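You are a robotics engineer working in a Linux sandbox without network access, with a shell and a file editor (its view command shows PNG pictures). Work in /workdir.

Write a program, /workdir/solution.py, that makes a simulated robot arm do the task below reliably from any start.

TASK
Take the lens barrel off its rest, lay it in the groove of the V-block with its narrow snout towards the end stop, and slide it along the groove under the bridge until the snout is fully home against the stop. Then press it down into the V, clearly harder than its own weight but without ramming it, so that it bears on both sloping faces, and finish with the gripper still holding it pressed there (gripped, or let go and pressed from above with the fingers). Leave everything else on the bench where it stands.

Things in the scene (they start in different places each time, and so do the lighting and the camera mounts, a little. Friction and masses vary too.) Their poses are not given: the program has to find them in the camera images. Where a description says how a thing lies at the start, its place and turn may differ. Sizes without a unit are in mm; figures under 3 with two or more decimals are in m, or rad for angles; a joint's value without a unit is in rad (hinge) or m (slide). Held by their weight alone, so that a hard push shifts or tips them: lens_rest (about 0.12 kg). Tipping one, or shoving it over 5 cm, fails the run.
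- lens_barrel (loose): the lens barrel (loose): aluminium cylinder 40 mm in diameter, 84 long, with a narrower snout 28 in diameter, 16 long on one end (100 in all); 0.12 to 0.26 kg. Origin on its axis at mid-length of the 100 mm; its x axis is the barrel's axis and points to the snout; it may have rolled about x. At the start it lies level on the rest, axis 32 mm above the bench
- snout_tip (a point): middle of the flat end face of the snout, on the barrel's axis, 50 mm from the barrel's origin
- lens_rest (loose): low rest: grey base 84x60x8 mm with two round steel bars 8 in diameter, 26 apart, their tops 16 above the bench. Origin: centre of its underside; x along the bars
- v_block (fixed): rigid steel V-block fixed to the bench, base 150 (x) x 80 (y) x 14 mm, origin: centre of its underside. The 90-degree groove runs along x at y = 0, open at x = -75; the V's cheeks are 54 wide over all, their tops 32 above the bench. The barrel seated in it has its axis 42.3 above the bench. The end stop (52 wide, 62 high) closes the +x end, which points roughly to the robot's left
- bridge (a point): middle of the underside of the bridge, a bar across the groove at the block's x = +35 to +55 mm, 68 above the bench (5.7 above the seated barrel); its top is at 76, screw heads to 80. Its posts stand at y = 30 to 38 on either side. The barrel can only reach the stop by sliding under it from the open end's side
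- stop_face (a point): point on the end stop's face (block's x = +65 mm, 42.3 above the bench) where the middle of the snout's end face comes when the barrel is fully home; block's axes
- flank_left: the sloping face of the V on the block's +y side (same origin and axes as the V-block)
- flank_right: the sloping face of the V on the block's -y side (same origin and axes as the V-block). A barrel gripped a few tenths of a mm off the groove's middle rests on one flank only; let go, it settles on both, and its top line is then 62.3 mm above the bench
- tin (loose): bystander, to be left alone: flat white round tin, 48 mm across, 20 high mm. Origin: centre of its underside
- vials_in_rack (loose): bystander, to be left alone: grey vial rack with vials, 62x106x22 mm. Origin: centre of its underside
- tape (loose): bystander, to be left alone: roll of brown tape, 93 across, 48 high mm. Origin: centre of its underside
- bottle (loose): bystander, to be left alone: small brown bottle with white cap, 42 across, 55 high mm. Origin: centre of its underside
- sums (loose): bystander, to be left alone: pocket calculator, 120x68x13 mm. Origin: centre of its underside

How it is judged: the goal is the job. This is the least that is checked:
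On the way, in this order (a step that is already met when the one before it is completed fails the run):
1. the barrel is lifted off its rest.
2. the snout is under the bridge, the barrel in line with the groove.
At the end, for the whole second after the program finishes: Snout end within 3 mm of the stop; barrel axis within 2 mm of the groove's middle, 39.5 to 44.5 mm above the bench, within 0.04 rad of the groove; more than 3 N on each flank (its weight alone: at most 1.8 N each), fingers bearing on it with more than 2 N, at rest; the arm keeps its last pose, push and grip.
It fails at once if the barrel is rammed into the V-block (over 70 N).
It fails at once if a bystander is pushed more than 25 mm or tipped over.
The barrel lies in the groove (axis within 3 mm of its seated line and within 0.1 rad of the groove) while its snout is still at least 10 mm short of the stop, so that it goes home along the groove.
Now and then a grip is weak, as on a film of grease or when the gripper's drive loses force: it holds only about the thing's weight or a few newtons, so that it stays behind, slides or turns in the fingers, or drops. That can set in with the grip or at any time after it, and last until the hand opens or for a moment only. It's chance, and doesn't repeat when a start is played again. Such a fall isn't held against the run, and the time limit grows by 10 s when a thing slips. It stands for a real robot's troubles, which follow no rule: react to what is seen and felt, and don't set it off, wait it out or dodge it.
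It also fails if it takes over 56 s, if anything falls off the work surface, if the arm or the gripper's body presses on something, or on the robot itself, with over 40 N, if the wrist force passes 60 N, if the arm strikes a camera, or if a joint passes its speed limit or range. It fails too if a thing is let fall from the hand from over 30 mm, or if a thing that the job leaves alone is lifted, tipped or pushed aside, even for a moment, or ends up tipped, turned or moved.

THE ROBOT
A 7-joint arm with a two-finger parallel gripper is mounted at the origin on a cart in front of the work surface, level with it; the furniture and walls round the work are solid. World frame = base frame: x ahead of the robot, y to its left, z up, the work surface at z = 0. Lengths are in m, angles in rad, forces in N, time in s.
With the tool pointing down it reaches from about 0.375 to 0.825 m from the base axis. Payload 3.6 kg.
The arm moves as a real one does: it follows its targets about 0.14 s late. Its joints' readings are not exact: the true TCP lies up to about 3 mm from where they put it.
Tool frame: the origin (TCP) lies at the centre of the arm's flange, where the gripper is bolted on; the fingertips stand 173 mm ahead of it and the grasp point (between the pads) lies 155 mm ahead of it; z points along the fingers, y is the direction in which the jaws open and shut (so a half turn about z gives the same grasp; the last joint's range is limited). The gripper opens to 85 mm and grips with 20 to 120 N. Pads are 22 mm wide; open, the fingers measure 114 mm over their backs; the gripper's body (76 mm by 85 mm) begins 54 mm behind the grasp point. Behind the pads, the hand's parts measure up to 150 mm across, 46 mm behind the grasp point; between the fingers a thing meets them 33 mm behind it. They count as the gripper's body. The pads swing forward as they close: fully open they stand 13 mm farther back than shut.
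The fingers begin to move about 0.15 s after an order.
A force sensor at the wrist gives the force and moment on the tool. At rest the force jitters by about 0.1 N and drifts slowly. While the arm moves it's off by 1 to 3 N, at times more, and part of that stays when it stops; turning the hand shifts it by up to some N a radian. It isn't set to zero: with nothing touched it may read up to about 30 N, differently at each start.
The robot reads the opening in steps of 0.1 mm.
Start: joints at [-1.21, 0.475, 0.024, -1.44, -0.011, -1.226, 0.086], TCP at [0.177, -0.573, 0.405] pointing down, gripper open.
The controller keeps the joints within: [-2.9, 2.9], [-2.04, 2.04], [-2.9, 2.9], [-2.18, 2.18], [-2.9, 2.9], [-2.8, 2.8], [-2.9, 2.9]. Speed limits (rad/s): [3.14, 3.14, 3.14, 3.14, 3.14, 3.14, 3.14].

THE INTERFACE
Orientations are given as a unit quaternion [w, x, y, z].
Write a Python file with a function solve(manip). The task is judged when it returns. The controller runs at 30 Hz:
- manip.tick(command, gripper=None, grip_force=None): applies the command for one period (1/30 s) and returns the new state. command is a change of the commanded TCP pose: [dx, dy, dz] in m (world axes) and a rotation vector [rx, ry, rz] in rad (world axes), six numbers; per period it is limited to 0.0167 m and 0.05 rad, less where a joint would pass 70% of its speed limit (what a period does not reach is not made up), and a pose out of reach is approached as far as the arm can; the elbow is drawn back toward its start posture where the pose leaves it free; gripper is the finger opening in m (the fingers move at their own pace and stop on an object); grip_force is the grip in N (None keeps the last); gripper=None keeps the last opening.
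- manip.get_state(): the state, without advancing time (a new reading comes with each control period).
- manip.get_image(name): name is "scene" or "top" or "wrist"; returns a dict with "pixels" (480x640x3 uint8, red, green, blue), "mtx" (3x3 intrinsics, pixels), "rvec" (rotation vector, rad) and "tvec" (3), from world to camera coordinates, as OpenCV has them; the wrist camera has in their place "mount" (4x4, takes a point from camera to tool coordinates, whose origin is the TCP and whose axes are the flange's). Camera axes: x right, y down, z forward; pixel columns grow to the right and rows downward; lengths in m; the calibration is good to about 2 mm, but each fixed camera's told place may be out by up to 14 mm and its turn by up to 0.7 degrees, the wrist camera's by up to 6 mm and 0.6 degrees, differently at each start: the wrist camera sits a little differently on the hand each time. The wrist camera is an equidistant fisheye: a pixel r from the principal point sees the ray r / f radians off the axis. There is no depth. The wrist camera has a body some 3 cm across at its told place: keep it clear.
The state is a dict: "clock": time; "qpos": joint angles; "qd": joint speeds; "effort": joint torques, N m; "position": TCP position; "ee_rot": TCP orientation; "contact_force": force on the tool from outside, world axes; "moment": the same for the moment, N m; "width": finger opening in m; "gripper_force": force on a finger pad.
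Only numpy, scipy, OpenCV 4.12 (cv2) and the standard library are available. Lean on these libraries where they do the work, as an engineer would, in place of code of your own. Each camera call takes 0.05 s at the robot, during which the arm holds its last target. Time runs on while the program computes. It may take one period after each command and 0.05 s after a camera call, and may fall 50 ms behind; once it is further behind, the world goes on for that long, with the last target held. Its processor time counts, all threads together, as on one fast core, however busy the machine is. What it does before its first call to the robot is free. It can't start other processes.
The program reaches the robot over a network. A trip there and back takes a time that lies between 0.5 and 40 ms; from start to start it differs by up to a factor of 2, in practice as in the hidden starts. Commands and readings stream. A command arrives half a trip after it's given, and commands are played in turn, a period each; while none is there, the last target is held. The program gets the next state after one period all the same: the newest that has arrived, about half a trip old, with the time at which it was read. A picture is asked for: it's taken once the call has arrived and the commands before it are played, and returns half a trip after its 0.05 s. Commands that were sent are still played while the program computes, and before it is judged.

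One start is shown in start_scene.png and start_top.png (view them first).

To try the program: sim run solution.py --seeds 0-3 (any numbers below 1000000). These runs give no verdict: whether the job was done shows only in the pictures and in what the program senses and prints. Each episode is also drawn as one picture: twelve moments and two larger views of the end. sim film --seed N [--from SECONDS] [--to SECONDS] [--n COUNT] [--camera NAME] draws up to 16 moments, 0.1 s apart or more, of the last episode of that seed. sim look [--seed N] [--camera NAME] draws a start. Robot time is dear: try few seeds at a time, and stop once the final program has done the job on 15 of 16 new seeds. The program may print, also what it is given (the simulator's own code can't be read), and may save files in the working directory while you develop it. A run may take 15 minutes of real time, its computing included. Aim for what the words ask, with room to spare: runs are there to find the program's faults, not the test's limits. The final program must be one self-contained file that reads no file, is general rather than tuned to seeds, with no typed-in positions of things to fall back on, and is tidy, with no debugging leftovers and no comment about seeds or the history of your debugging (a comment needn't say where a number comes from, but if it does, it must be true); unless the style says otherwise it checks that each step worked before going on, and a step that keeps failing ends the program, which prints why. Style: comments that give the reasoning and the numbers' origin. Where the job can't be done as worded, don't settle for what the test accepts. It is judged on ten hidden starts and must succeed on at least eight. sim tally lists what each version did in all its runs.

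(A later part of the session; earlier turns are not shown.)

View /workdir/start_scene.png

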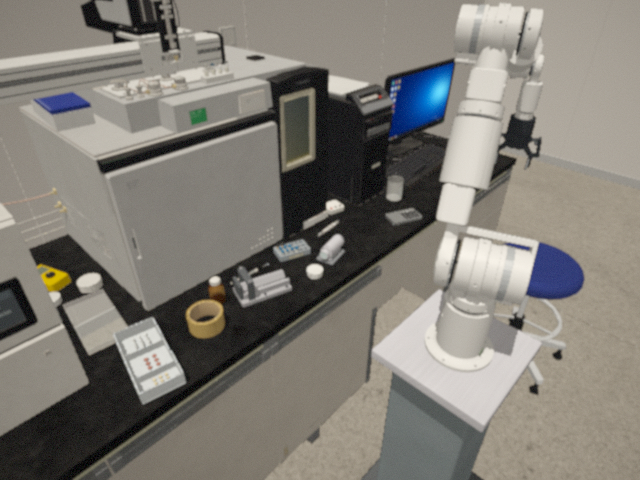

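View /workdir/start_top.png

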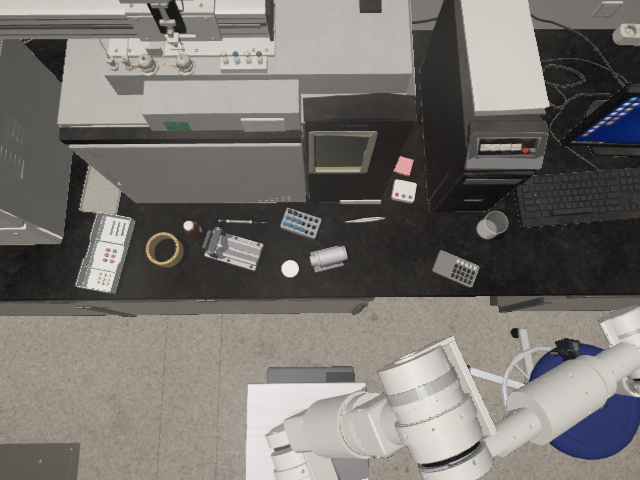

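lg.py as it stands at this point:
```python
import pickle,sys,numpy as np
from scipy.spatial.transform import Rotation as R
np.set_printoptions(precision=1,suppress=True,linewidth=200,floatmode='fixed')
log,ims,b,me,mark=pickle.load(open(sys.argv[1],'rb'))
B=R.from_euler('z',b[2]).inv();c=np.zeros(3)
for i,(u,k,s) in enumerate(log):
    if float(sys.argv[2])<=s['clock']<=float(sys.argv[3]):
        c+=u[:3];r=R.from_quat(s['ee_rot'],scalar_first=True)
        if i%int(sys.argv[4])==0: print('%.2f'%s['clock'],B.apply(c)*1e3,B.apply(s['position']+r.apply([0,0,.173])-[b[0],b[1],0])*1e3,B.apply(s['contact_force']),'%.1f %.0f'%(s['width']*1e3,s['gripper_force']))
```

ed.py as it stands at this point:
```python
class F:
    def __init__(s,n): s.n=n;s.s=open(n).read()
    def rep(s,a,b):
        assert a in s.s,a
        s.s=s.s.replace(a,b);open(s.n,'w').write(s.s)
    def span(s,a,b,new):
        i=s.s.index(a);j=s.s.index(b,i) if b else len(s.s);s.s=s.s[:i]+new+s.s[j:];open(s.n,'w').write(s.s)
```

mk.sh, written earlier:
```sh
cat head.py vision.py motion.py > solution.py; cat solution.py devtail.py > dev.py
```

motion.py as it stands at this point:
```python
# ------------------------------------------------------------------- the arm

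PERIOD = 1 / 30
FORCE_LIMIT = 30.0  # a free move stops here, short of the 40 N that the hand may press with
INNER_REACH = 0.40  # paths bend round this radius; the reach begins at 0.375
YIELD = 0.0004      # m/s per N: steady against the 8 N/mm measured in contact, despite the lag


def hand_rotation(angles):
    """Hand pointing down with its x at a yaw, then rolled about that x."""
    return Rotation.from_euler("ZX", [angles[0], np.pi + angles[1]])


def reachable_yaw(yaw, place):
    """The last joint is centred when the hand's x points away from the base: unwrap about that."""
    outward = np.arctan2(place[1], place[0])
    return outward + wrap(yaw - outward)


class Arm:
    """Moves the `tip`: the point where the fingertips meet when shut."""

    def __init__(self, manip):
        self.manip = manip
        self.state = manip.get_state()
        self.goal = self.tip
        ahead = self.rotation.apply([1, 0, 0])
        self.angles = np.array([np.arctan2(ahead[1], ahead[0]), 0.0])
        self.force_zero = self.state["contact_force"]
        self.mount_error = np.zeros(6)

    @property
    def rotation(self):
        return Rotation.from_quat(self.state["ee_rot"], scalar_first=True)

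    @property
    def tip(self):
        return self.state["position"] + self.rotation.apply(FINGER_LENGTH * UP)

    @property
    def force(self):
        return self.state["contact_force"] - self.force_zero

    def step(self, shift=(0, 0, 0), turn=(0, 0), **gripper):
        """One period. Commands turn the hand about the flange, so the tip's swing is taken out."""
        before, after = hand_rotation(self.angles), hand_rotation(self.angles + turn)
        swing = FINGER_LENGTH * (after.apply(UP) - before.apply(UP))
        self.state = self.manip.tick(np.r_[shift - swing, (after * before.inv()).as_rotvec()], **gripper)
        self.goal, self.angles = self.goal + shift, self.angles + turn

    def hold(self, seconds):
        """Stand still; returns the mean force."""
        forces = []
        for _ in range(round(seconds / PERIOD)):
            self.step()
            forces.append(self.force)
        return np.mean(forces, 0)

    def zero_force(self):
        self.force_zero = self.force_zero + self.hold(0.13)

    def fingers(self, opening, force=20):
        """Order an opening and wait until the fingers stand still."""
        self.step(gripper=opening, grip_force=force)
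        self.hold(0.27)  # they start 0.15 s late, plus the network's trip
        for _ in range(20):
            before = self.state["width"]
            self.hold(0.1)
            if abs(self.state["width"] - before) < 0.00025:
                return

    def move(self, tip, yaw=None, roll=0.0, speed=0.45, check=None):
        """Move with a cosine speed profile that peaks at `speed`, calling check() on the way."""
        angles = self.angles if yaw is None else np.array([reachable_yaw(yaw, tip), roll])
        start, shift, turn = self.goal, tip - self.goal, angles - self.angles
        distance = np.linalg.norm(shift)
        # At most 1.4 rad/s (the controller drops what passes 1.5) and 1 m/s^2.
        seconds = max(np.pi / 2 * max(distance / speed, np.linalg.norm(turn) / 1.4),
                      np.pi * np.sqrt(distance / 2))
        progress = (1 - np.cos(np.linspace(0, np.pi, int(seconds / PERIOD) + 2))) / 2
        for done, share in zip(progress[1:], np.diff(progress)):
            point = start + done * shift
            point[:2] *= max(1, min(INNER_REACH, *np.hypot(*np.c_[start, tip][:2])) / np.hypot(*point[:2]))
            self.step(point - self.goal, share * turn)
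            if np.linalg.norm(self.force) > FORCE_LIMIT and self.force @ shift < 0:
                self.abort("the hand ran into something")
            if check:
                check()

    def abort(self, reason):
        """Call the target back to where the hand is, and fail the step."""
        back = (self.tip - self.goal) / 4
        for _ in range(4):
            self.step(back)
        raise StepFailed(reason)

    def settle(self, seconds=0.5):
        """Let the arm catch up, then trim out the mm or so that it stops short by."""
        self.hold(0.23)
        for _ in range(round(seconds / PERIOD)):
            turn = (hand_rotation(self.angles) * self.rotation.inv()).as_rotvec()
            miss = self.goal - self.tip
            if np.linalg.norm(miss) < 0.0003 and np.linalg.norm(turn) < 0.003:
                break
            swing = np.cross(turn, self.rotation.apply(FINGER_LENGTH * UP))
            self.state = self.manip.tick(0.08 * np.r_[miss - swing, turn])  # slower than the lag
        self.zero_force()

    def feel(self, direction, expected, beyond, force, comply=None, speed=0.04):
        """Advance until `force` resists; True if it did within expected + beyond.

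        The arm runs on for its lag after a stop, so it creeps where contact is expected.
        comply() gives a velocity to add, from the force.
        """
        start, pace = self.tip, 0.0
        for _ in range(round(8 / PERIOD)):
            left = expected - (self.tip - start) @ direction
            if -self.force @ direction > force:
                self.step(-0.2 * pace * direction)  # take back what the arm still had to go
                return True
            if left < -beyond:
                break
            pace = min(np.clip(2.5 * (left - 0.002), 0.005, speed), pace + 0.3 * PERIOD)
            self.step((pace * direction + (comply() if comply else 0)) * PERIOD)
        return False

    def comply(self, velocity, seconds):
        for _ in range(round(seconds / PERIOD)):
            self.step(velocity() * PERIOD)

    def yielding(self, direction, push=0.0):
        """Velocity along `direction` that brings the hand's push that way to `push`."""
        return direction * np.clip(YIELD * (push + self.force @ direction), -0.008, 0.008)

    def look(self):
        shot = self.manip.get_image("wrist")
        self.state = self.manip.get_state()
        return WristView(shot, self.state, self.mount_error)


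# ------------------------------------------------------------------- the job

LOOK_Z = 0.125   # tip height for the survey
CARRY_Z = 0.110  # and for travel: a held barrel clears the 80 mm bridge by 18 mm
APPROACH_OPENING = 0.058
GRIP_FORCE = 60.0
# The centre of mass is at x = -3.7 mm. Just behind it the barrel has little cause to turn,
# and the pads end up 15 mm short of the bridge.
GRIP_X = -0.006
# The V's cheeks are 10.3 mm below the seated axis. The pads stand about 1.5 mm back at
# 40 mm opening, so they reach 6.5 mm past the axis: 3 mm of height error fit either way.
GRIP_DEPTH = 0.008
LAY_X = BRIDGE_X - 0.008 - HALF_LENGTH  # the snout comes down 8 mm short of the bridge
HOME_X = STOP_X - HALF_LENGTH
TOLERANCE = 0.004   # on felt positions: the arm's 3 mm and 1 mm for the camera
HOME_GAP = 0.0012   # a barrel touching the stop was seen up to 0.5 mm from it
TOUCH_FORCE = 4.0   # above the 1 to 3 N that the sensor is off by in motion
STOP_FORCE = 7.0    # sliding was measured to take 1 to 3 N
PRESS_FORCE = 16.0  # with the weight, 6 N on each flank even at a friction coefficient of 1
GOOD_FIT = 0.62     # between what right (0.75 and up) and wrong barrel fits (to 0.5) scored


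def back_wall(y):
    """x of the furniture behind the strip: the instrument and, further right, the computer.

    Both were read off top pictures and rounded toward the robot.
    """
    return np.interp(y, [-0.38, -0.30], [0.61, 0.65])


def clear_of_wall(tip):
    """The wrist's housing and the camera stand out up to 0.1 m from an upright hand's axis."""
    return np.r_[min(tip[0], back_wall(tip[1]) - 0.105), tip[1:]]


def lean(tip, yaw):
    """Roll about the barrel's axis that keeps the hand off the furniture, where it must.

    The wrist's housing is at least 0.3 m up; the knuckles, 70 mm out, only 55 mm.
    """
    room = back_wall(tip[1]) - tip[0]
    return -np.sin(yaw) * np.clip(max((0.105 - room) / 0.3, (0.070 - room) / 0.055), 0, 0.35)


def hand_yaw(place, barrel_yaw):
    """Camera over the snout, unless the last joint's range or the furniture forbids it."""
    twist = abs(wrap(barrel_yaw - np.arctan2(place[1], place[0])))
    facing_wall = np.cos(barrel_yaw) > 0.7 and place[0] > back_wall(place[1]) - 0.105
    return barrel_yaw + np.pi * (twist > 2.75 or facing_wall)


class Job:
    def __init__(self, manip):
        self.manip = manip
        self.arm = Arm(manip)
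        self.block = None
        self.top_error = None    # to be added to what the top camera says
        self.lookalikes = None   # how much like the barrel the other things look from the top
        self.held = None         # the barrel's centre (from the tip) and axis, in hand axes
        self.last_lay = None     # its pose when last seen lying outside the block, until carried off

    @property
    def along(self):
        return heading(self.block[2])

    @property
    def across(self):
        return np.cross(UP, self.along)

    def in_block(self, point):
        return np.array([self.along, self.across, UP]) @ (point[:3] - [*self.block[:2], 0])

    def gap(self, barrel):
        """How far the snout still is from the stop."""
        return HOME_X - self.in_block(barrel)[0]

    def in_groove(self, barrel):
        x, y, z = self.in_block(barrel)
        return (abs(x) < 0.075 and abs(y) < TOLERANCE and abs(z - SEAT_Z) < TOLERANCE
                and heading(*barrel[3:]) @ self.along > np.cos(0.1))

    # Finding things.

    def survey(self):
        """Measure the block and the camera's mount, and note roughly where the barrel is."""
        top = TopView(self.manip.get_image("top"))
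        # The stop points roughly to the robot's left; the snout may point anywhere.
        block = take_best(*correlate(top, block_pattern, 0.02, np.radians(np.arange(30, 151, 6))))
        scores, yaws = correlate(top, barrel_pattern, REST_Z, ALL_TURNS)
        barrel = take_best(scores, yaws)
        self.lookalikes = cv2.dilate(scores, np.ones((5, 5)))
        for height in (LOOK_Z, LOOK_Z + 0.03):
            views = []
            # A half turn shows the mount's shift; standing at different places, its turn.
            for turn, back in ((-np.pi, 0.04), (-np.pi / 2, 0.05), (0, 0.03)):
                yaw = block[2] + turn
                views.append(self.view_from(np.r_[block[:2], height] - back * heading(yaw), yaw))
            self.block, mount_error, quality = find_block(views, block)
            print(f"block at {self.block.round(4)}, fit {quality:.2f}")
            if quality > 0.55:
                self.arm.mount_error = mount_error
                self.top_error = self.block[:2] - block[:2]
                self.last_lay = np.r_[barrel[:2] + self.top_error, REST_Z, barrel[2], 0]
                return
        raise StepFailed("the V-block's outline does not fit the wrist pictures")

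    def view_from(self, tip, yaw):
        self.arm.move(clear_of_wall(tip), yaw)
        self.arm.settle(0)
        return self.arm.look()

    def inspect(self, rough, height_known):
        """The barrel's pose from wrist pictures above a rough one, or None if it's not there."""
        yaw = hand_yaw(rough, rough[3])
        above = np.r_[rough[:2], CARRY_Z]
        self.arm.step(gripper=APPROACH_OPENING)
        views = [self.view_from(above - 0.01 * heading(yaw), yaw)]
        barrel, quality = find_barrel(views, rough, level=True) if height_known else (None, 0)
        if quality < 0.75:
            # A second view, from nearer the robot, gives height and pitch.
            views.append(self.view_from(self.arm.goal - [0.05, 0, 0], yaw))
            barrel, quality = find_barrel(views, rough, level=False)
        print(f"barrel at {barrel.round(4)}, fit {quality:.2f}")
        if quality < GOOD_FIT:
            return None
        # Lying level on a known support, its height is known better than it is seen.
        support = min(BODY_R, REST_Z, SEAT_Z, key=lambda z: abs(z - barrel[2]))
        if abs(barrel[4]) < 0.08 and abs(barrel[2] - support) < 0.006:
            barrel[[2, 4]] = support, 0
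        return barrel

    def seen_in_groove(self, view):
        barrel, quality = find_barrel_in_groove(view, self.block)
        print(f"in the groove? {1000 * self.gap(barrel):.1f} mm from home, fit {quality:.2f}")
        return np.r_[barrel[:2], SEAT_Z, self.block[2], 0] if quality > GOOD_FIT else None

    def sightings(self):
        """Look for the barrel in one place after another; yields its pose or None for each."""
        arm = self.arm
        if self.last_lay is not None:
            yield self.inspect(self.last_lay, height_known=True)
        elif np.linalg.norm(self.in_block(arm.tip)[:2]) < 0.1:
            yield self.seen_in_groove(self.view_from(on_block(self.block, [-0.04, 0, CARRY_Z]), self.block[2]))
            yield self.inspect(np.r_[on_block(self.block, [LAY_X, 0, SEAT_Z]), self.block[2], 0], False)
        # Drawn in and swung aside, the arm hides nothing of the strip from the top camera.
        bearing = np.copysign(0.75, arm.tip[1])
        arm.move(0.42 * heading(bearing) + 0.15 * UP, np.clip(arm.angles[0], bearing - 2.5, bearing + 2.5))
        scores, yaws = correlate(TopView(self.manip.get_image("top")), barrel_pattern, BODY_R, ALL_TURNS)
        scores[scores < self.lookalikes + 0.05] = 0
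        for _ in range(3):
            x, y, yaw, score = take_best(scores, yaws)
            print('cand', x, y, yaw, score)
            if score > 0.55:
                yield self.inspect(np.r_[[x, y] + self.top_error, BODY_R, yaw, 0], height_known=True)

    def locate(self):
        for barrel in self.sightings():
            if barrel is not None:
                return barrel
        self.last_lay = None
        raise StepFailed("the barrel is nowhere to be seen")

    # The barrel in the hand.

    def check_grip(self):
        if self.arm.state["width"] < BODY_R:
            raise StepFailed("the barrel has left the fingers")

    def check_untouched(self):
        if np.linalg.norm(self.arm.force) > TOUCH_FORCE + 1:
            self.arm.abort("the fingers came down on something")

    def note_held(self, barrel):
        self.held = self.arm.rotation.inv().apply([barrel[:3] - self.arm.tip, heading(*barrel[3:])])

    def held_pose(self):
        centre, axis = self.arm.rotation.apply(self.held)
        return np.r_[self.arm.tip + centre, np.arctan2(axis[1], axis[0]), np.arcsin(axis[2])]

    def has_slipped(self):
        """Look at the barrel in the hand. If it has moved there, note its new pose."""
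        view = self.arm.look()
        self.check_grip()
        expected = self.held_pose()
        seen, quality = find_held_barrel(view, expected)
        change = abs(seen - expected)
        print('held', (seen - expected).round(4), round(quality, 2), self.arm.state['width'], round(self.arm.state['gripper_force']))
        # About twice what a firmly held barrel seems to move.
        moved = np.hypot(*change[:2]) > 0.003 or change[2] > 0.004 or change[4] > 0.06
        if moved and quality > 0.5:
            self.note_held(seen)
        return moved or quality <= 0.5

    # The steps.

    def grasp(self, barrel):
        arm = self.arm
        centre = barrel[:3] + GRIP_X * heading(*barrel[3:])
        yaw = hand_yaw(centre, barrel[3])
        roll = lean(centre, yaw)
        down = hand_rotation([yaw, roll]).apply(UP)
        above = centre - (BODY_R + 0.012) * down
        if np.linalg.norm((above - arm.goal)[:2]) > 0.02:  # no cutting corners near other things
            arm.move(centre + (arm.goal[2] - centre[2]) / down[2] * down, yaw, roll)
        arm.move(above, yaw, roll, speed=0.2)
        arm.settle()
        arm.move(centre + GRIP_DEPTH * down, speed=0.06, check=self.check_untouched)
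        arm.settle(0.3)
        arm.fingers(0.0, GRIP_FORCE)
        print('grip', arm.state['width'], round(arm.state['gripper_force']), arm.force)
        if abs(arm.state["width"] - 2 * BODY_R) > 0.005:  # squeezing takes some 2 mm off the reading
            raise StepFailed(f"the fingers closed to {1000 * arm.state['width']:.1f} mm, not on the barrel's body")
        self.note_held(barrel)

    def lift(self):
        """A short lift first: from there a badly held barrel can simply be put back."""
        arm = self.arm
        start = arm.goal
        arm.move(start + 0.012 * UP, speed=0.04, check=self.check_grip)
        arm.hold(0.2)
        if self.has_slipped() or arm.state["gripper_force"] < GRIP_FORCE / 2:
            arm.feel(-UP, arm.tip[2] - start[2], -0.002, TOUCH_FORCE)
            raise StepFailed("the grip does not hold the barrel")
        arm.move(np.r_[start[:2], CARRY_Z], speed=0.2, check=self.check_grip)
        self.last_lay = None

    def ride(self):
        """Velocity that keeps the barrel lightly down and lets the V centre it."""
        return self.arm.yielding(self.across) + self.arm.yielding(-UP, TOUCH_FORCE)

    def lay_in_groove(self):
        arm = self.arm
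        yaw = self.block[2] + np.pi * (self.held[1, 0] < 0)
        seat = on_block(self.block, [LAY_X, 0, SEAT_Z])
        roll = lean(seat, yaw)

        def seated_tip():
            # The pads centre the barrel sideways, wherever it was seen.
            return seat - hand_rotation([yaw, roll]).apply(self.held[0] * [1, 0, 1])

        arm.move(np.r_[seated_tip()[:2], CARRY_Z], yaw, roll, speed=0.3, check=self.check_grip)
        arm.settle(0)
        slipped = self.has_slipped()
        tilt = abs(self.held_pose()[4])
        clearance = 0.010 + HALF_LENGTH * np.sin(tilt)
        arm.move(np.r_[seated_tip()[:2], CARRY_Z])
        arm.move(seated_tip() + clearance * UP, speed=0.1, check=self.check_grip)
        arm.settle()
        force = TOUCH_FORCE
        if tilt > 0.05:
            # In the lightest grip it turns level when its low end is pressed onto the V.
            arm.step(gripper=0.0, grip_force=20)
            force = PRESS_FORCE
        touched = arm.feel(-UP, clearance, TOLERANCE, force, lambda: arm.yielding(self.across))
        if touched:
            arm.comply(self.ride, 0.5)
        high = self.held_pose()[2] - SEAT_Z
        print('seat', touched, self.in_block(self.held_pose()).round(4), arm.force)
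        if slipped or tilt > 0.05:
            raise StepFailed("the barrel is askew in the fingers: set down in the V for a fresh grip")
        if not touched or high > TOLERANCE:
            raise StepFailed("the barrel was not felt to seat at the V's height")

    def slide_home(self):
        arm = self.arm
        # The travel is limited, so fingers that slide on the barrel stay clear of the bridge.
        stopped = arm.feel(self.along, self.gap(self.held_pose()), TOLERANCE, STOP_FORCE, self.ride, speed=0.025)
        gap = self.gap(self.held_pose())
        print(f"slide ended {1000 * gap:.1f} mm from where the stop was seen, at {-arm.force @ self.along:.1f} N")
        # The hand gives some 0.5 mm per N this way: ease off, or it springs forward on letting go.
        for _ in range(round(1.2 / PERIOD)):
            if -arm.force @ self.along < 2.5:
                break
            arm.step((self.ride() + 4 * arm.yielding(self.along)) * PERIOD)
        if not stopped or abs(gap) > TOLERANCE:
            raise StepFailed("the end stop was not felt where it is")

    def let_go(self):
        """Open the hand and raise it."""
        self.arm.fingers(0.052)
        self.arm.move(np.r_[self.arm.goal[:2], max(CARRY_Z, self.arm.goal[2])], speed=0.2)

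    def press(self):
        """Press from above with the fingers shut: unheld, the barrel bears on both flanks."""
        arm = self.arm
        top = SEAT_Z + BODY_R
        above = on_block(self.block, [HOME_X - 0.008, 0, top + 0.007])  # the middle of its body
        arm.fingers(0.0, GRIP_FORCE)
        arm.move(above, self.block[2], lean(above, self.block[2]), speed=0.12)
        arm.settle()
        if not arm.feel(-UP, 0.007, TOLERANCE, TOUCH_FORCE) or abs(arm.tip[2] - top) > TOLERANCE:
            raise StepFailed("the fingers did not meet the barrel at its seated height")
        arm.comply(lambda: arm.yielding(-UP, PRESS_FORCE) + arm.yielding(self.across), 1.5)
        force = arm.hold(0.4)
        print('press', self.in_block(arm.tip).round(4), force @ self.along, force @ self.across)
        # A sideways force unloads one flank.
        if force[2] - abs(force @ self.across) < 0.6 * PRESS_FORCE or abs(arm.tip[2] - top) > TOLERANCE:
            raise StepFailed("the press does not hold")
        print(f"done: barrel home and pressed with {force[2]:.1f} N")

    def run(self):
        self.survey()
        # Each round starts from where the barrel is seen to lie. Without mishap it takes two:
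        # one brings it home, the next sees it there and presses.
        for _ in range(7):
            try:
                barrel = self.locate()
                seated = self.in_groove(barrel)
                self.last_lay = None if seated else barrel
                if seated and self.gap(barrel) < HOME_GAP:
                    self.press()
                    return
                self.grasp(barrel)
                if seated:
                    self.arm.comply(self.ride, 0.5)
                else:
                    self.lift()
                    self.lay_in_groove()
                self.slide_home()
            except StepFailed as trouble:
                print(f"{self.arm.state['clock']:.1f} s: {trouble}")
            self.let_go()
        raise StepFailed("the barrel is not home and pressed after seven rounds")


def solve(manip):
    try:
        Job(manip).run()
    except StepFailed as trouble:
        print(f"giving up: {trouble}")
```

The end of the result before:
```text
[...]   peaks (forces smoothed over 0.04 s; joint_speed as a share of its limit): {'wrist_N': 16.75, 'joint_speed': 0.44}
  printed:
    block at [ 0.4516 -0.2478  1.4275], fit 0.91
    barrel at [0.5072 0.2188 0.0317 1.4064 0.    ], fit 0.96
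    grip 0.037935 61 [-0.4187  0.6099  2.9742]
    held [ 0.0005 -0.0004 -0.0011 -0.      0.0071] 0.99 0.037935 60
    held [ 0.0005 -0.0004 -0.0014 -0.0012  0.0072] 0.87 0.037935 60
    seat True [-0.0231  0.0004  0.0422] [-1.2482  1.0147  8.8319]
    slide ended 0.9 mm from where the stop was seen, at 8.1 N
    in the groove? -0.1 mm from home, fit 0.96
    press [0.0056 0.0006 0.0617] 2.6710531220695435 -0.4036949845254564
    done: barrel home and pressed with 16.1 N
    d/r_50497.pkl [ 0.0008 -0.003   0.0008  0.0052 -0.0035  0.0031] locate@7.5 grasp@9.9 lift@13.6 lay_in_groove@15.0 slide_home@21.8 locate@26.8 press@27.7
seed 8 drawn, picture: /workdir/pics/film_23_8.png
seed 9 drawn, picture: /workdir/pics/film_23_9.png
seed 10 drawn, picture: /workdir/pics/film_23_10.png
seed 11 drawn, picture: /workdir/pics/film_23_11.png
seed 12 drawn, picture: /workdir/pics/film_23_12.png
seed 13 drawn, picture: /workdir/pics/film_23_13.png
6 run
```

```bash
cd /workdir; python3 lg.py d/r_50502.pkl 24.3 27.1 2; echo; python3 lg.py d/r_51776.pkl 19 24.5 4; echo;  python3 lg.py d/r_51575.pkl 27.2 34 5
```

View /workdir/pics/film_23_9.png

```text
24.36 [ 0.3 -0.1 -0.1] [ 8.7 -0.5 34.4] [16.7 -4.2 11.6] 37.9 61
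24.43 [ 0.7 -0.1 -0.1] [ 8.7 -0.5 34.4] [16.8 -4.0 11.5] 37.9 61
24.49 [ 1.0 -0.2 -0.2] [ 8.7 -0.5 34.4] [15.2 -2.5 13.9] 37.9 61
24.56 [ 1.3 -0.2 -0.2] [ 8.7 -0.5 34.4] [14.9 -1.5 14.3] 37.9 61
24.62 [ 1.7 -0.1 -0.1] [ 8.7 -0.6 34.4] [14.2 -0.6 15.4] 37.9 61
24.69 [ 2.0 -0.1 -0.1] [ 8.7 -0.6 34.4] [14.2 -0.4 15.2] 37.9 61
24.76 [ 2.3 -0.1 -0.0] [ 8.7 -0.6 34.4] [14.0 -0.0 14.9] 37.9 61
24.82 [ 2.7 -0.0 -0.0] [ 8.7 -0.6 34.4] [13.8 -0.3 14.6] 37.9 61
24.89 [ 3.0  0.0 -0.0] [ 8.7 -0.5 34.4] [13.9  0.1 13.8] 37.9 61
24.96 [ 3.3  0.1 -0.0] [ 8.7 -0.5 34.4] [13.7  0.0 13.6] 37.9 61
25.02 [ 3.7  0.1 -0.0] [ 8.7 -0.5 34.4] [12.5 -0.6 13.5] 37.9 61
25.09 [ 2.2  0.2 -0.0] [ 8.7 -0.5 34.4] [11.3 -1.0 14.4] 37.9 61
25.16 [ 1.3  0.2 -0.0] [ 8.7 -0.5 34.4] [11.0 -0.9 14.2] 37.9 61
25.23 [0.3 0.2 0.0] [ 8.7 -0.5 34.4] [11.2 -1.0 14.2] 37.9 61
25.29 [-0.6  0.2  0.0] [ 8.7 -0.5 34.4] [12.2 -0.2 14.5] 37.9 61
25.36 [-1.4  0.3  0.0] [ 8.7 -0.6 34.4] [13.6  0.4 15.1] 37.9 61
25.43 [-2.1  0.4  0.1] [ 8.7 -0.5 34.3] [14.5  0.5 17.0] 37.9 61
25.49 [-2.7  0.4  0.2] [ 8.7 -0.5 34.3] [14.9  1.2 21.2] 37.9 62
25.56 [-3.2  0.5  0.4] [ 8.7 -0.5 34.2] [15.3  1.9 26.2] 37.9 62
25.62 [-3.7  0.6  0.8] [ 8.7 -0.5 34.2] [15.9  1.1 26.3] 37.9 62
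25.69 [-4.2  0.7  1.1] [ 8.7 -0.5 34.2] [16.3 -0.4 23.9] 37.9 62
25.76 [-4.6  0.7  1.3] [ 8.7 -0.5 34.3] [16.4 -1.8 20.4] 37.9 62
25.82 [-5.0  0.7  1.5] [ 8.7 -0.5 34.3] [16.8 -3.3 17.5] 37.9 61
25.89 [-5.3  0.7  1.6] [ 8.7 -0.5 34.3] [17.4 -3.9 16.0] 37.9 61
25.96 [-5.6  0.6  1.7] [ 8.7 -0.5 34.3] [17.5 -3.6 15.1] 37.9 61
26.02 [-5.7  0.6  1.7] [ 8.7 -0.5 34.4] [20.3 -3.5 13.0] 37.9 61
26.09 [-5.7  0.6  1.7] [ 8.1 -0.2 34.7] [20.6 -3.3 11.2] 37.9 61
26.16 [-5.7  0.6  1.7] [ 7.4  0.0 34.9] [20.1 -3.3 10.8] 37.9 61
26.23 [-5.7  0.6  1.7] [ 6.7  0.4 35.1] [20.1 -1.9 11.5] 43.9 0
26.29 [-5.7  0.6  1.7] [ 6.4  0.5 35.4] [20.1 -1.8 12.1] 51.7 0
26.36 [-5.7  0.6  1.7] [ 6.2  0.4 35.6] [19.9 -1.9 11.6] 52.0 0
26.43 [-5.7  0.6  1.7] [ 6.0  0.4 35.8] [20.1 -2.1 11.8] 52.0 0
26.49 [-5.7  0.6  1.7] [ 5.9  0.4 35.8] [20.0 -2.1 11.8] 52.0 0
26.56 [-5.7  0.6  3.7] [ 5.5  0.2 35.9] [19.9 -2.2 11.6] 52.0 0
26.62 [-5.7  0.6  9.5] [ 5.2  0.2 36.2] [20.2 -2.3 11.4] 52.0 0
26.69 [-5.7  0.6 18.4] [ 4.5  0.7 37.7] [20.0 -2.5 11.4] 52.0 0
26.76 [-5.7  0.6 29.6] [ 3.3  1.7 41.5] [19.6 -1.9 11.0] 52.0 0
26.82 [-5.7  0.6 41.7] [ 2.0  2.7 48.8] [19.4 -1.8 11.4] 52.0 0
26.89 [-5.7  0.6 53.5] [ 2.2  1.8 58.8] [19.6 -3.1 11.2] 52.0 0
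26.96 [-5.7  0.6 63.6] [ 2.5  1.2 70.0] [19.6 -1.5 11.4] 52.0 0
27.02 [-5.7  0.6 71.1] [ 2.6  0.9 81.5] [19.7 -1.8 12.2] 52.0 0
27.09 [-5.7  0.6 75.1] [ 2.8  0.7 91.9] [19.7 -2.1 12.2] 52.0 0

19.07 [-0.0  0.0 -2.0] [-30.1   0.3  43.9] [ -1.6   9.7 -11.1] 37.9 60
19.21 [-0.0  0.0 -4.5] [-30.3  -0.2  43.4] [ -1.4  10.1 -11.0] 37.9 60
19.34 [-0.0  0.0 -6.8] [-30.5  -0.8  42.7] [ -1.2   9.6 -10.7] 37.9 60
19.48 [-0.0  0.0 -8.8] [-30.5  -0.8  40.3] [ -1.4   9.6 -10.9] 37.9 60
19.61 [-0.0  0.0 -9.8] [-30.4  -0.5  37.6] [ -1.4  10.4 -11.2] 37.9 60
19.74 [ -0.0   0.0 -10.5] [-30.3  -0.3  35.9] [ -1.5   9.9 -10.7] 37.9 60
19.88 [ -0.0   0.0 -11.1] [-30.1   0.2  35.1] [-1.2  9.9 -7.9] 37.9 61
20.01 [ -0.0   0.1 -10.2] [-30.2   0.2  35.0] [ 0.0 11.4 -1.0] 37.9 61
20.14 [-0.0  0.2 -9.8] [-30.2   0.2  35.0] [ 0.5 11.8  1.3] 37.9 62
20.27 [-0.0  0.3 -9.3] [-30.2   0.2  34.9] [ 0.8 12.5  3.9] 37.9 62
20.41 [-0.0  0.4 -8.7] [-30.2   0.2  34.9] [ 0.6 11.7  4.7] 37.9 62
20.54 [ 1.8  0.5 -8.1] [-30.1   0.2  34.9] [-0.5 10.9  2.9] 37.9 62
20.68 [ 5.2  0.5 -7.7] [-30.2   0.2  35.0] [-1.3  9.4 -2.3] 37.9 61
20.81 [ 8.5  0.4 -7.6] [-27.4   0.3  35.2] [-2.0  7.0 -8.6] 37.9 61
20.94 [11.8  0.3 -7.7] [-22.6   0.8  35.7] [ -2.1   8.7 -10.2] 37.9 60
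21.07 [15.2  0.3 -7.9] [-18.2   1.0  36.3] [ -1.4   9.9 -11.2] 37.9 60
21.21 [18.5  0.3 -8.1] [-14.9   0.3  36.7] [ -1.5   9.8 -12.0] 37.9 60
21.34 [21.8  0.3 -8.4] [-11.9   0.2  36.8] [ -2.0  10.2 -10.9] 37.9 60
21.48 [25.2  0.3 -8.6] [-8.8  0.1 36.7] [ -1.3  10.3 -11.4] 37.9 60
21.61 [28.5  0.3 -8.8] [-5.6  0.1 36.6] [ -1.3  10.0 -11.5] 37.9 60
21.74 [31.7  0.4 -9.0] [-2.3  0.1 36.4] [ -1.6  10.1 -11.4] 37.9 60
21.88 [34.1  0.4 -9.3] [ 0.9  0.1 36.1] [ -1.2   9.7 -11.6] 37.9 60
22.01 [35.4  0.4 -9.5] [ 3.5  0.0 35.9] [ -1.2   9.8 -10.8] 37.9 60
22.14 [36.1  0.4 -9.7] [ 5.4 -0.1 35.7] [ -1.2   9.9 -11.2] 37.9 60
22.27 [36.8  0.4 -9.9] [ 5.9 -0.1 35.5] [ -1.5  10.1 -10.9] 37.9 60
22.41 [ 37.4   0.4 -10.1] [ 6.0  0.1 35.4] [ -1.2   9.3 -10.5] 37.9 60
22.54 [ 38.1   0.4 -10.3] [ 6.0  0.1 35.2] [-2.0  8.6 -9.3] 37.9 60
22.68 [ 38.8   0.3 -10.4] [ 6.1  0.2 35.2] [-2.4  7.8 -9.1] 37.9 61
22.81 [ 39.4   0.2 -10.5] [ 6.1  0.1 35.2] [-5.5  8.2 -9.0] 37.9 61
22.94 [ 38.9   0.1 -10.6] [ 6.1  0.1 35.2] [-8.0  8.0 -9.1] 37.9 61
23.07 [ 37.5   0.0 -10.7] [ 6.1  0.1 35.3] [-8.0  7.7 -9.0] 37.9 61
23.21 [ 36.0  -0.1 -10.8] [ 6.1  0.0 35.2] [-6.9  8.5 -6.6] 37.9 61
23.34 [ 35.1  -0.1 -10.6] [ 6.1  0.1 35.1] [-4.2  8.0 -1.9] 37.9 61
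23.48 [ 34.5  -0.2 -10.4] [ 6.1  0.1 35.1] [-3.5  8.3 -3.6] 37.9 61
23.61 [ 34.5  -0.2 -10.4] [ 6.1  0.0 35.1] [-2.4  8.0 -6.7] 37.9 61
23.74 [ 34.5  -0.2 -10.4] [ 6.4  1.2 35.1] [-1.5 10.3 -9.1] 50.0 0
23.88 [ 34.5  -0.2 -10.4] [ 5.7  1.0 35.5] [-1.6 10.0 -8.9] 52.0 0
24.01 [34.5 -0.2 -2.4] [ 5.0  0.3 35.7] [-1.6  9.7 -9.0] 52.0 0
24.14 [34.5 -0.2 18.1] [ 4.8  0.1 39.9] [ -1.4  10.7 -10.2] 52.0 0
24.27 [34.5 -0.2 42.6] [ 4.3 -0.2 58.2] [-1.0  9.2 -9.4] 52.0 0
24.41 [34.5 -0.2 60.7] [ 4.0 -0.7 81.5] [-1.7  9.2 -9.3] 52.0 0

27.29 [0.0 0.0 0.0] [-40.6  -0.2 110.1] [ 5.6 -4.9  9.9] 52.0 0
27.46 [0.0 0.0 0.0] [-40.8  -0.2 110.0] [ 5.2 -5.1  9.9] 49.5 0
27.62 [0.0 0.0 0.0] [-40.5  -0.1 109.9] [ 5.4 -5.0  9.8] 25.0 0
27.79 [0.0 0.0 0.0] [-40.2  -0.2 110.1] [ 5.5 -5.2 10.0] 0.8 0
27.96 [0.0 0.0 0.0] [-40.2  -0.3 110.2] [ 5.2 -4.8 10.0] 0.0 0
28.12 [ 4.5 -0.0 -3.9] [-40.0  -0.2 110.0] [ 5.2 -4.8 10.0] 0.0 0
28.29 [ 16.2  -0.0 -14.1] [-36.4  -1.2 107.3] [ 5.1 -4.4  9.9] 0.0 0
28.46 [ 30.8  -0.0 -26.6] [-23.6  -0.8  96.2] [ 5.5 -4.6  9.7] 0.0 0
28.62 [ 42.5  -0.0 -36.8] [-9.1 -0.5 83.3] [ 5.3 -5.1 10.1] 0.0 0
28.79 [ 47.0  -0.0 -40.7] [ 3.8  0.2 73.4] [ 5.0 -4.5 10.2] 0.0 0
28.96 [ 47.0  -0.0 -40.7] [ 9.0  0.4 69.8] [ 5.2 -5.0  9.9] 0.0 0
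29.12 [ 46.6  -0.1 -40.7] [ 8.7  0.2 69.4] [ 5.3 -4.8  9.8] 0.0 0
29.29 [ 46.0  -0.2 -40.8] [ 7.8  0.0 69.3] [ 5.3 -4.7  9.8] 0.0 0
29.46 [ 45.9  -0.2 -40.8] [ 6.6 -0.2 69.2] [ 5.0 -4.9 10.0] 0.0 0
29.62 [ 45.9  -0.2 -41.9] [ 6.0 -0.3 69.2] [ 5.0 -5.0 10.0] 0.0 0
29.79 [ 45.9  -0.2 -43.9] [ 5.8 -0.4 68.0] [ 5.2 -4.7  9.9] 0.0 0
29.96 [ 45.9  -0.2 -45.1] [ 5.7 -0.3 66.1] [ 5.1 -5.0  9.8] 0.0 0
30.12 [ 45.9  -0.2 -45.9] [ 5.7 -0.3 64.9] [ 5.2 -4.6 10.1] 0.0 0
30.29 [ 45.9  -0.2 -46.8] [ 5.7 -0.3 64.1] [ 5.1 -4.8 10.2] 0.0 0
30.46 [ 45.9  -0.2 -47.6] [ 5.8 -0.3 63.2] [ 5.3 -4.9 10.1] 0.0 0
30.62 [ 45.9  -0.2 -48.4] [ 5.8 -0.3 62.4] [ 5.1 -5.0 10.0] 0.0 0
30.79 [ 45.9  -0.2 -49.3] [ 5.8 -0.3 61.9] [ 5.3 -4.9 15.0] 0.0 3
30.96 [ 45.9  -0.2 -48.8] [ 5.8 -0.3 61.8] [ 5.5 -4.9 17.4] 0.0 4
31.12 [ 45.9  -0.2 -49.3] [ 5.8 -0.3 61.8] [ 5.7 -5.0 17.4] 0.0 4
31.29 [ 45.9  -0.2 -49.8] [ 5.8 -0.3 61.7] [ 5.8 -3.3 22.8] 0.0 6
31.46 [ 45.9  -0.0 -49.9] [ 5.8 -0.4 61.7] [ 5.6 -2.1 25.6] 0.0 8
31.62 [ 45.9   0.2 -49.9] [ 5.7 -0.4 61.7] [ 6.1 -2.1 26.7] 0.0 8
31.79 [ 45.9   0.4 -49.8] [ 5.7 -0.4 61.7] [ 6.7 -2.1 28.4] 0.0 9
31.96 [ 45.9   0.5 -49.6] [ 5.7 -0.3 61.6] [ 7.1 -2.1 29.2] 0.0 10
32.12 [ 45.9   0.7 -49.4] [ 5.7 -0.3 61.6] [ 7.2 -2.5 29.5] 0.0 10
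32.29 [ 45.9   0.8 -49.1] [ 5.7 -0.3 61.6] [ 7.7 -2.8 29.5] 0.0 10
32.46 [ 45.9   0.9 -49.1] [ 5.7 -0.3 61.6] [ 8.0 -3.1 29.3] 0.0 10
32.62 [ 45.9   0.9 -49.1] [ 5.7 -0.3 61.6] [ 7.9 -3.2 29.2] 0.0 10
```

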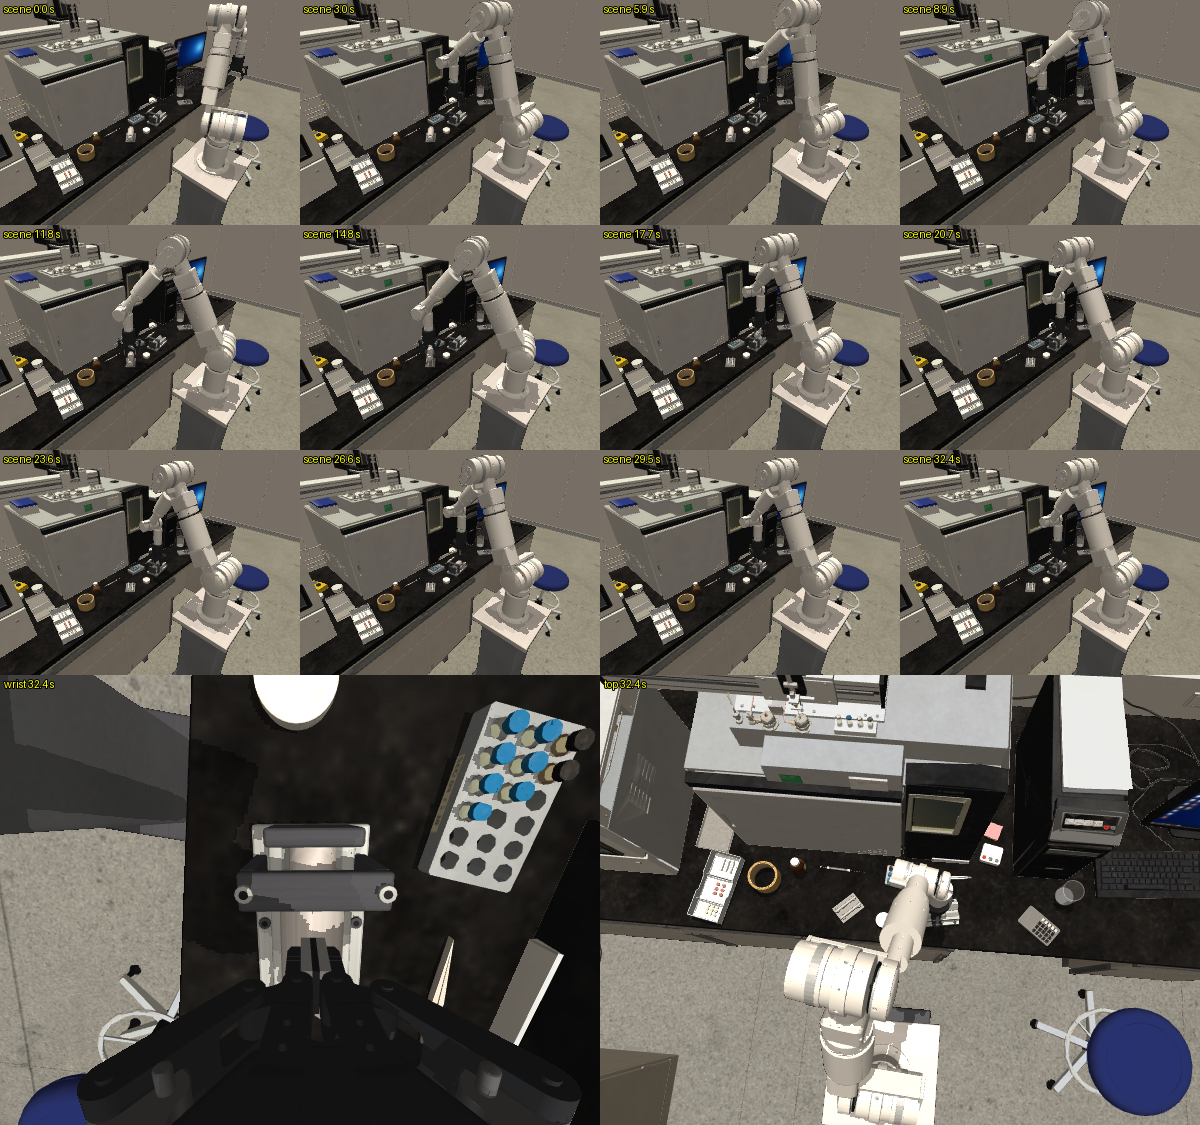

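```bash
cd /workdir; python3 - <<'E'
from ed import F
m=F('motion.py')
m.span("    def feel(","    def comply",'''    def feel(self, direction, expected, force, beyond=TOLERANCE, comply=None, speed=0.04, drag=0.0):
        """Advance until `force` resists; True if it did within the distance expected + beyond.

        The arm lags, so it creeps where contact is expected. comply() gives a velocity to
        add, from the force. Short of the expected place, `drag` more force is put up with.
        """
        start, pace = self.tip, 0.0
        for _ in range(round(8 / PERIOD)):
            left = expected - (self.tip - start) @ direction
            if -self.force @ direction > force + drag * (left > TOLERANCE):
                # While the target is ahead of the hand the force keeps growing: take that back.
                self.step(-np.clip((self.goal - self.tip) @ direction, 0, 0.008) * direction)
                return True
            if left < -beyond:
                break
            pace = min(np.clip(2.5 * (left - 0.003), 0.005, speed), pace + 0.3 * PERIOD)
            self.step((pace * direction + (comply() if comply else 0)) * PERIOD)
        return False

''')
m.rep("np.clip(YIELD * (push + self.force @ direction), -0.008, 0.008)","YIELD * np.clip(push + self.force @ direction, -5, 10)")
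m.rep('''to `push`."""
''','''to `push`.

        It is capped, because a sticking joint lets the target run on and then jumps after it.
        """
''')
m.rep("TOLERANCE = 0.004   # on felt positions: the arm's 3 mm and 1 mm for the camera\n","")
m.rep("INNER_REACH = 0.40 ","TOLERANCE = 0.004   # on felt positions: the arm's 3 mm and 1 mm for the camera\nINNER_REACH = 0.40 ")
m.rep("arm.tip[2] - start[2], -0.002, TOUCH_FORCE)","arm.tip[2] - start[2], TOUCH_FORCE, beyond=-0.001)")
m.rep("clearance, TOLERANCE, force, lambda","clearance, force, comply=lambda")
m.rep("0.007, TOLERANCE, TOUCH_FORCE)","0.007, TOUCH_FORCE)")
m.rep("TOLERANCE, STOP_FORCE, self.ride, speed=0.025)","STOP_FORCE,\n                           comply=self.ride, speed=0.025, drag=8.0)")
m.span("        # The hand gives some 0.5","        if not stopped",'''        # The hand is springy this way. A mm back eases the push, but doesn't pull the snout off.
        arm.step(-0.001 * self.along)
        arm.comply(self.ride, 0.2)
''')
E
cat >> mk.sh <<'E'
cat dev.py inj.py > dev2.py
E
cat > inj.py <<'E'
def inject(r,j):
    st={'n':0}
    def hook(k):
        if MARK and MARK[-1][0]=='lay_in_groove':
            st['n']+=1
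            at=[5,18,30,42,55][int(j.block[0]*1e5)%5]
            if st['n']==at: print('INJECT',at); return dict(gripper=.046)
            if st['n']==at+6: return dict(gripper=0.)
        return k
    r.hook=hook
E
sh mk.sh; rm d/r_*; sim run dev2.py --seeds 14-17
```

```text
seed 14: stopped at 56.00 s: out of time (56.0 s, 5.94 s of it while the program computed)
  peaks (forces smoothed over 0.04 s; joint_speed as a share of its limit): {'wrist_N': 48.34, 'joint_speed': 0.57}
  printed:
    block at [ 0.4888 -0.1822  1.7884], fit 0.81
    barrel at [ 0.4803  0.0716  0.0322  1.5824 -0.0001], fit 0.91
    grip 0.037935 60 [-0.9838 -0.4686  4.6397]
    held [ 0.0013  0.0001 -0.0003  0.0047  0.0052] 0.96 0.037935 60
    INJECT 18
    16.0 s: the barrel has left the fingers
    in the groove? 3.4 mm from home, fit 0.39
    barrel at [ 0.509  -0.1989  0.0258  4.9412  0.1211], fit 0.51
    cand 0.47250000000000014 0.07999999999998653 4.60766922526503 0.7808462381362915
    barrel at [0.4711 0.0596 0.0121 4.7034 0.2182], fit 0.52
    cand 0.4450000000000001 -0.2800000000000058 2.3736477827122884 0.7623982429504395
    barrel at [ 0.4366 -0.2712  0.0288  2.5378  0.1988], fit 0.11
    cand 0.47250000000000014 -0.005000000000011662 1.6755160819145565 0.761461615562439
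    barrel at [ 0.4755 -0.0199  0.019   1.7161 -0.0001], fit 0.97
    37.8 s: the fingers came down on something
    barrel at [ 0.4756 -0.0203  0.0194  1.7157 -0.0001], fit 0.98
    42.5 s: the fingers came down on something
    barrel at [ 0.4756 -0.0203  0.0195  1.7151 -0.0002], fit 0.98
    47.2 s: the fingers came down on something
    barrel at [ 0.4757 -0.0203  0.0195  1.715  -0.0002], fit 0.99
    51.9 s: the fingers came down on something
    barrel at [ 0.4757 -0.0194  0.0196  1.7166 -0.0002], fit 0.99
    d/r_52051.pkl [ 0.0035 -0.0014 -0.0017  0.001  -0.0031  0.0021] locate@7.8 grasp@9.6 lift@13.5 lay_in_groove@14.9 locate@16.8 grasp@34.9 locate@38.9 grasp@39.6 locate@43.6 grasp@44.3 locate@48.3 grasp@49.0 locate@53.0 grasp@53.7
seed 15: ran (36.47 s, 1.6 s of it while the program computed)
  peaks (forces smoothed over 0.04 s; joint_speed as a share of its limit): {'wrist_N': 17.91, 'joint_speed': 0.48}
  printed:
    block at [0.5183 0.2196 1.3006], fit 0.83
    barrel at [ 0.4246 -0.197   0.0333  1.586  -0.0001], fit 0.92
    grip 0.037935 61 [-0.2688 -0.27    3.5061]
    held [ 0.0003 -0.0004  0.0001  0.0004  0.0111] 0.96 0.037935 60
    INJECT 55
    18.9 s: the barrel has left the fingers
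    in the groove? 18.3 mm from home, fit 0.86
    grip 0.037935 62 [0.0439 0.3764 5.3977]
    slide ended -0.6 mm from where the stop was seen, at 8.0 N
    in the groove? -0.0 mm from home, fit 0.96
    press [ 0.0059 -0.0003  0.0615] -0.609681703949773 1.0758552870018816
    done: barrel home and pressed with 18.0 N
    d/r_50668.pkl [-0.0008  0.0046 -0.0005 -0.002   0.008   0.0006] locate@9.1 grasp@11.2 lift@14.9 lay_in_groove@16.3 locate@19.6 grasp@20.3 slide_home@24.7 locate@28.5 press@29.4
seed 16: stopped at 56.00 s: out of time (56.0 s, 8.45 s of it while the program computed)
  peaks (forces smoothed over 0.04 s; joint_speed as a share of its limit): {'wrist_N': 7.2, 'joint_speed': 0.71}
  printed:
    block at [ 0.4467 -0.3519  1.4818], fit 0.85
    barrel at [ 0.5076  0.0751  0.0322  2.0367 -0.    ], fit 0.98
    grip 0.037935 61 [-1.1581 -0.582   5.0788]
    held [ 0.0004  0.0006 -0.0009  0.0052  0.0075] 0.97 0.037935 60
    INJECT 30
    16.1 s: the barrel has left the fingers
    cand 0.5575000000000002 -0.55 1.6755160819145565 0.9065207839012146
    barrel at [ 0.5714 -0.5425  0.0321  4.8807  0.6962], fit 0.28
    cand 0.6975000000000003 -0.2975000000000054 3.2114058236695664 0.845517635345459
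    barrel at [ 0.6953 -0.3008  0.0307  6.1636  0.4838], fit 0.23
    cand 0.49750000000000016 0.05999999999998695 4.886921905584122 0.838934600353241
    barrel at [0.4958 0.0777 0.0111 5.1678 0.1212], fit 0.42
    33.4 s: the barrel is nowhere to be seen
    cand 0.5575000000000002 -0.55 1.6755160819145565 0.9075866341590881
    barrel at [ 0.5744 -0.5448  0.0144  5.0125 -0.1766], fit 0.28
    cand 0.6975000000000003 -0.2975000000000054 3.2114058236695664 0.8452776670455933
    barrel at [ 0.6965 -0.3008  0.0292  6.1729  0.4701], fit 0.22
    cand 0.49750000000000016 0.05999999999998695 4.886921905584122 0.8408825993537903
    barrel at [ 0.5062  0.0581  0.0097  8.2811 -0.1004], fit 0.40
    53.4 s: the barrel is nowhere to be seen
    cand 0.5575000000000002 -0.55 1.6755160819145565 0.9077814221382141
    d/r_49350.pkl [0.0031 0.0001 0.0004 0.0013 0.0017 0.0004] locate@7.2 grasp@9.6 lift@13.2 lay_in_groove@14.6 locate@16.8 locate@34.6 locate@54.5
seed 17: ran (40.95 s, 1.77 s of it while the program computed)
  peaks (forces smoothed over 0.04 s; joint_speed as a share of its limit): {'wrist_N': 23.34, 'joint_speed': 0.45}
  printed:
    block at [0.4938 0.074  1.4904], fit 0.87
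    barrel at [ 0.4895 -0.2227  0.0315  8.1056  0.0001], fit 0.86
    grip 0.037935 61 [-0.0908 -0.3637  3.2486]
    held [ 0.0017 -0.0015 -0.0009 -0.0002  0.0191] 0.94 0.037935 60
    INJECT 42
    held [ 0.0006  0.014  -0.0031 -0.0151  0.7253] 0.38 0.027675 0
    23.0 s: the barrel has left the fingers
    in the groove? 44.4 mm from home, fit 0.96
    grip 0.037935 61 [0.3599 0.3851 9.0191]
    slide ended 0.6 mm from where the stop was seen, at 7.5 N
    in the groove? 0.1 mm from home, fit 0.90
    press [ 0.0055 -0.0003  0.0616] 2.471487264357718 1.5552639558979242
    done: barrel home and pressed with 20.0 N
    d/r_48282.pkl [-0.0039  0.      0.0009  0.0022  0.0041 -0.0004] locate@8.5 grasp@12.5 lift@19.5 lay_in_groove@20.9 locate@23.7 grasp@24.4 slide_home@28.2 locate@33.0 press@33.9
seed 14 drawn, picture: /workdir/pics/film_27_14.png
seed 15 drawn, picture: /workdir/pics/film_27_15.png
seed 16 drawn, picture: /workdir/pics/film_27_16.png
seed 17 drawn, picture: /workdir/pics/film_27_17.png
4 run
```

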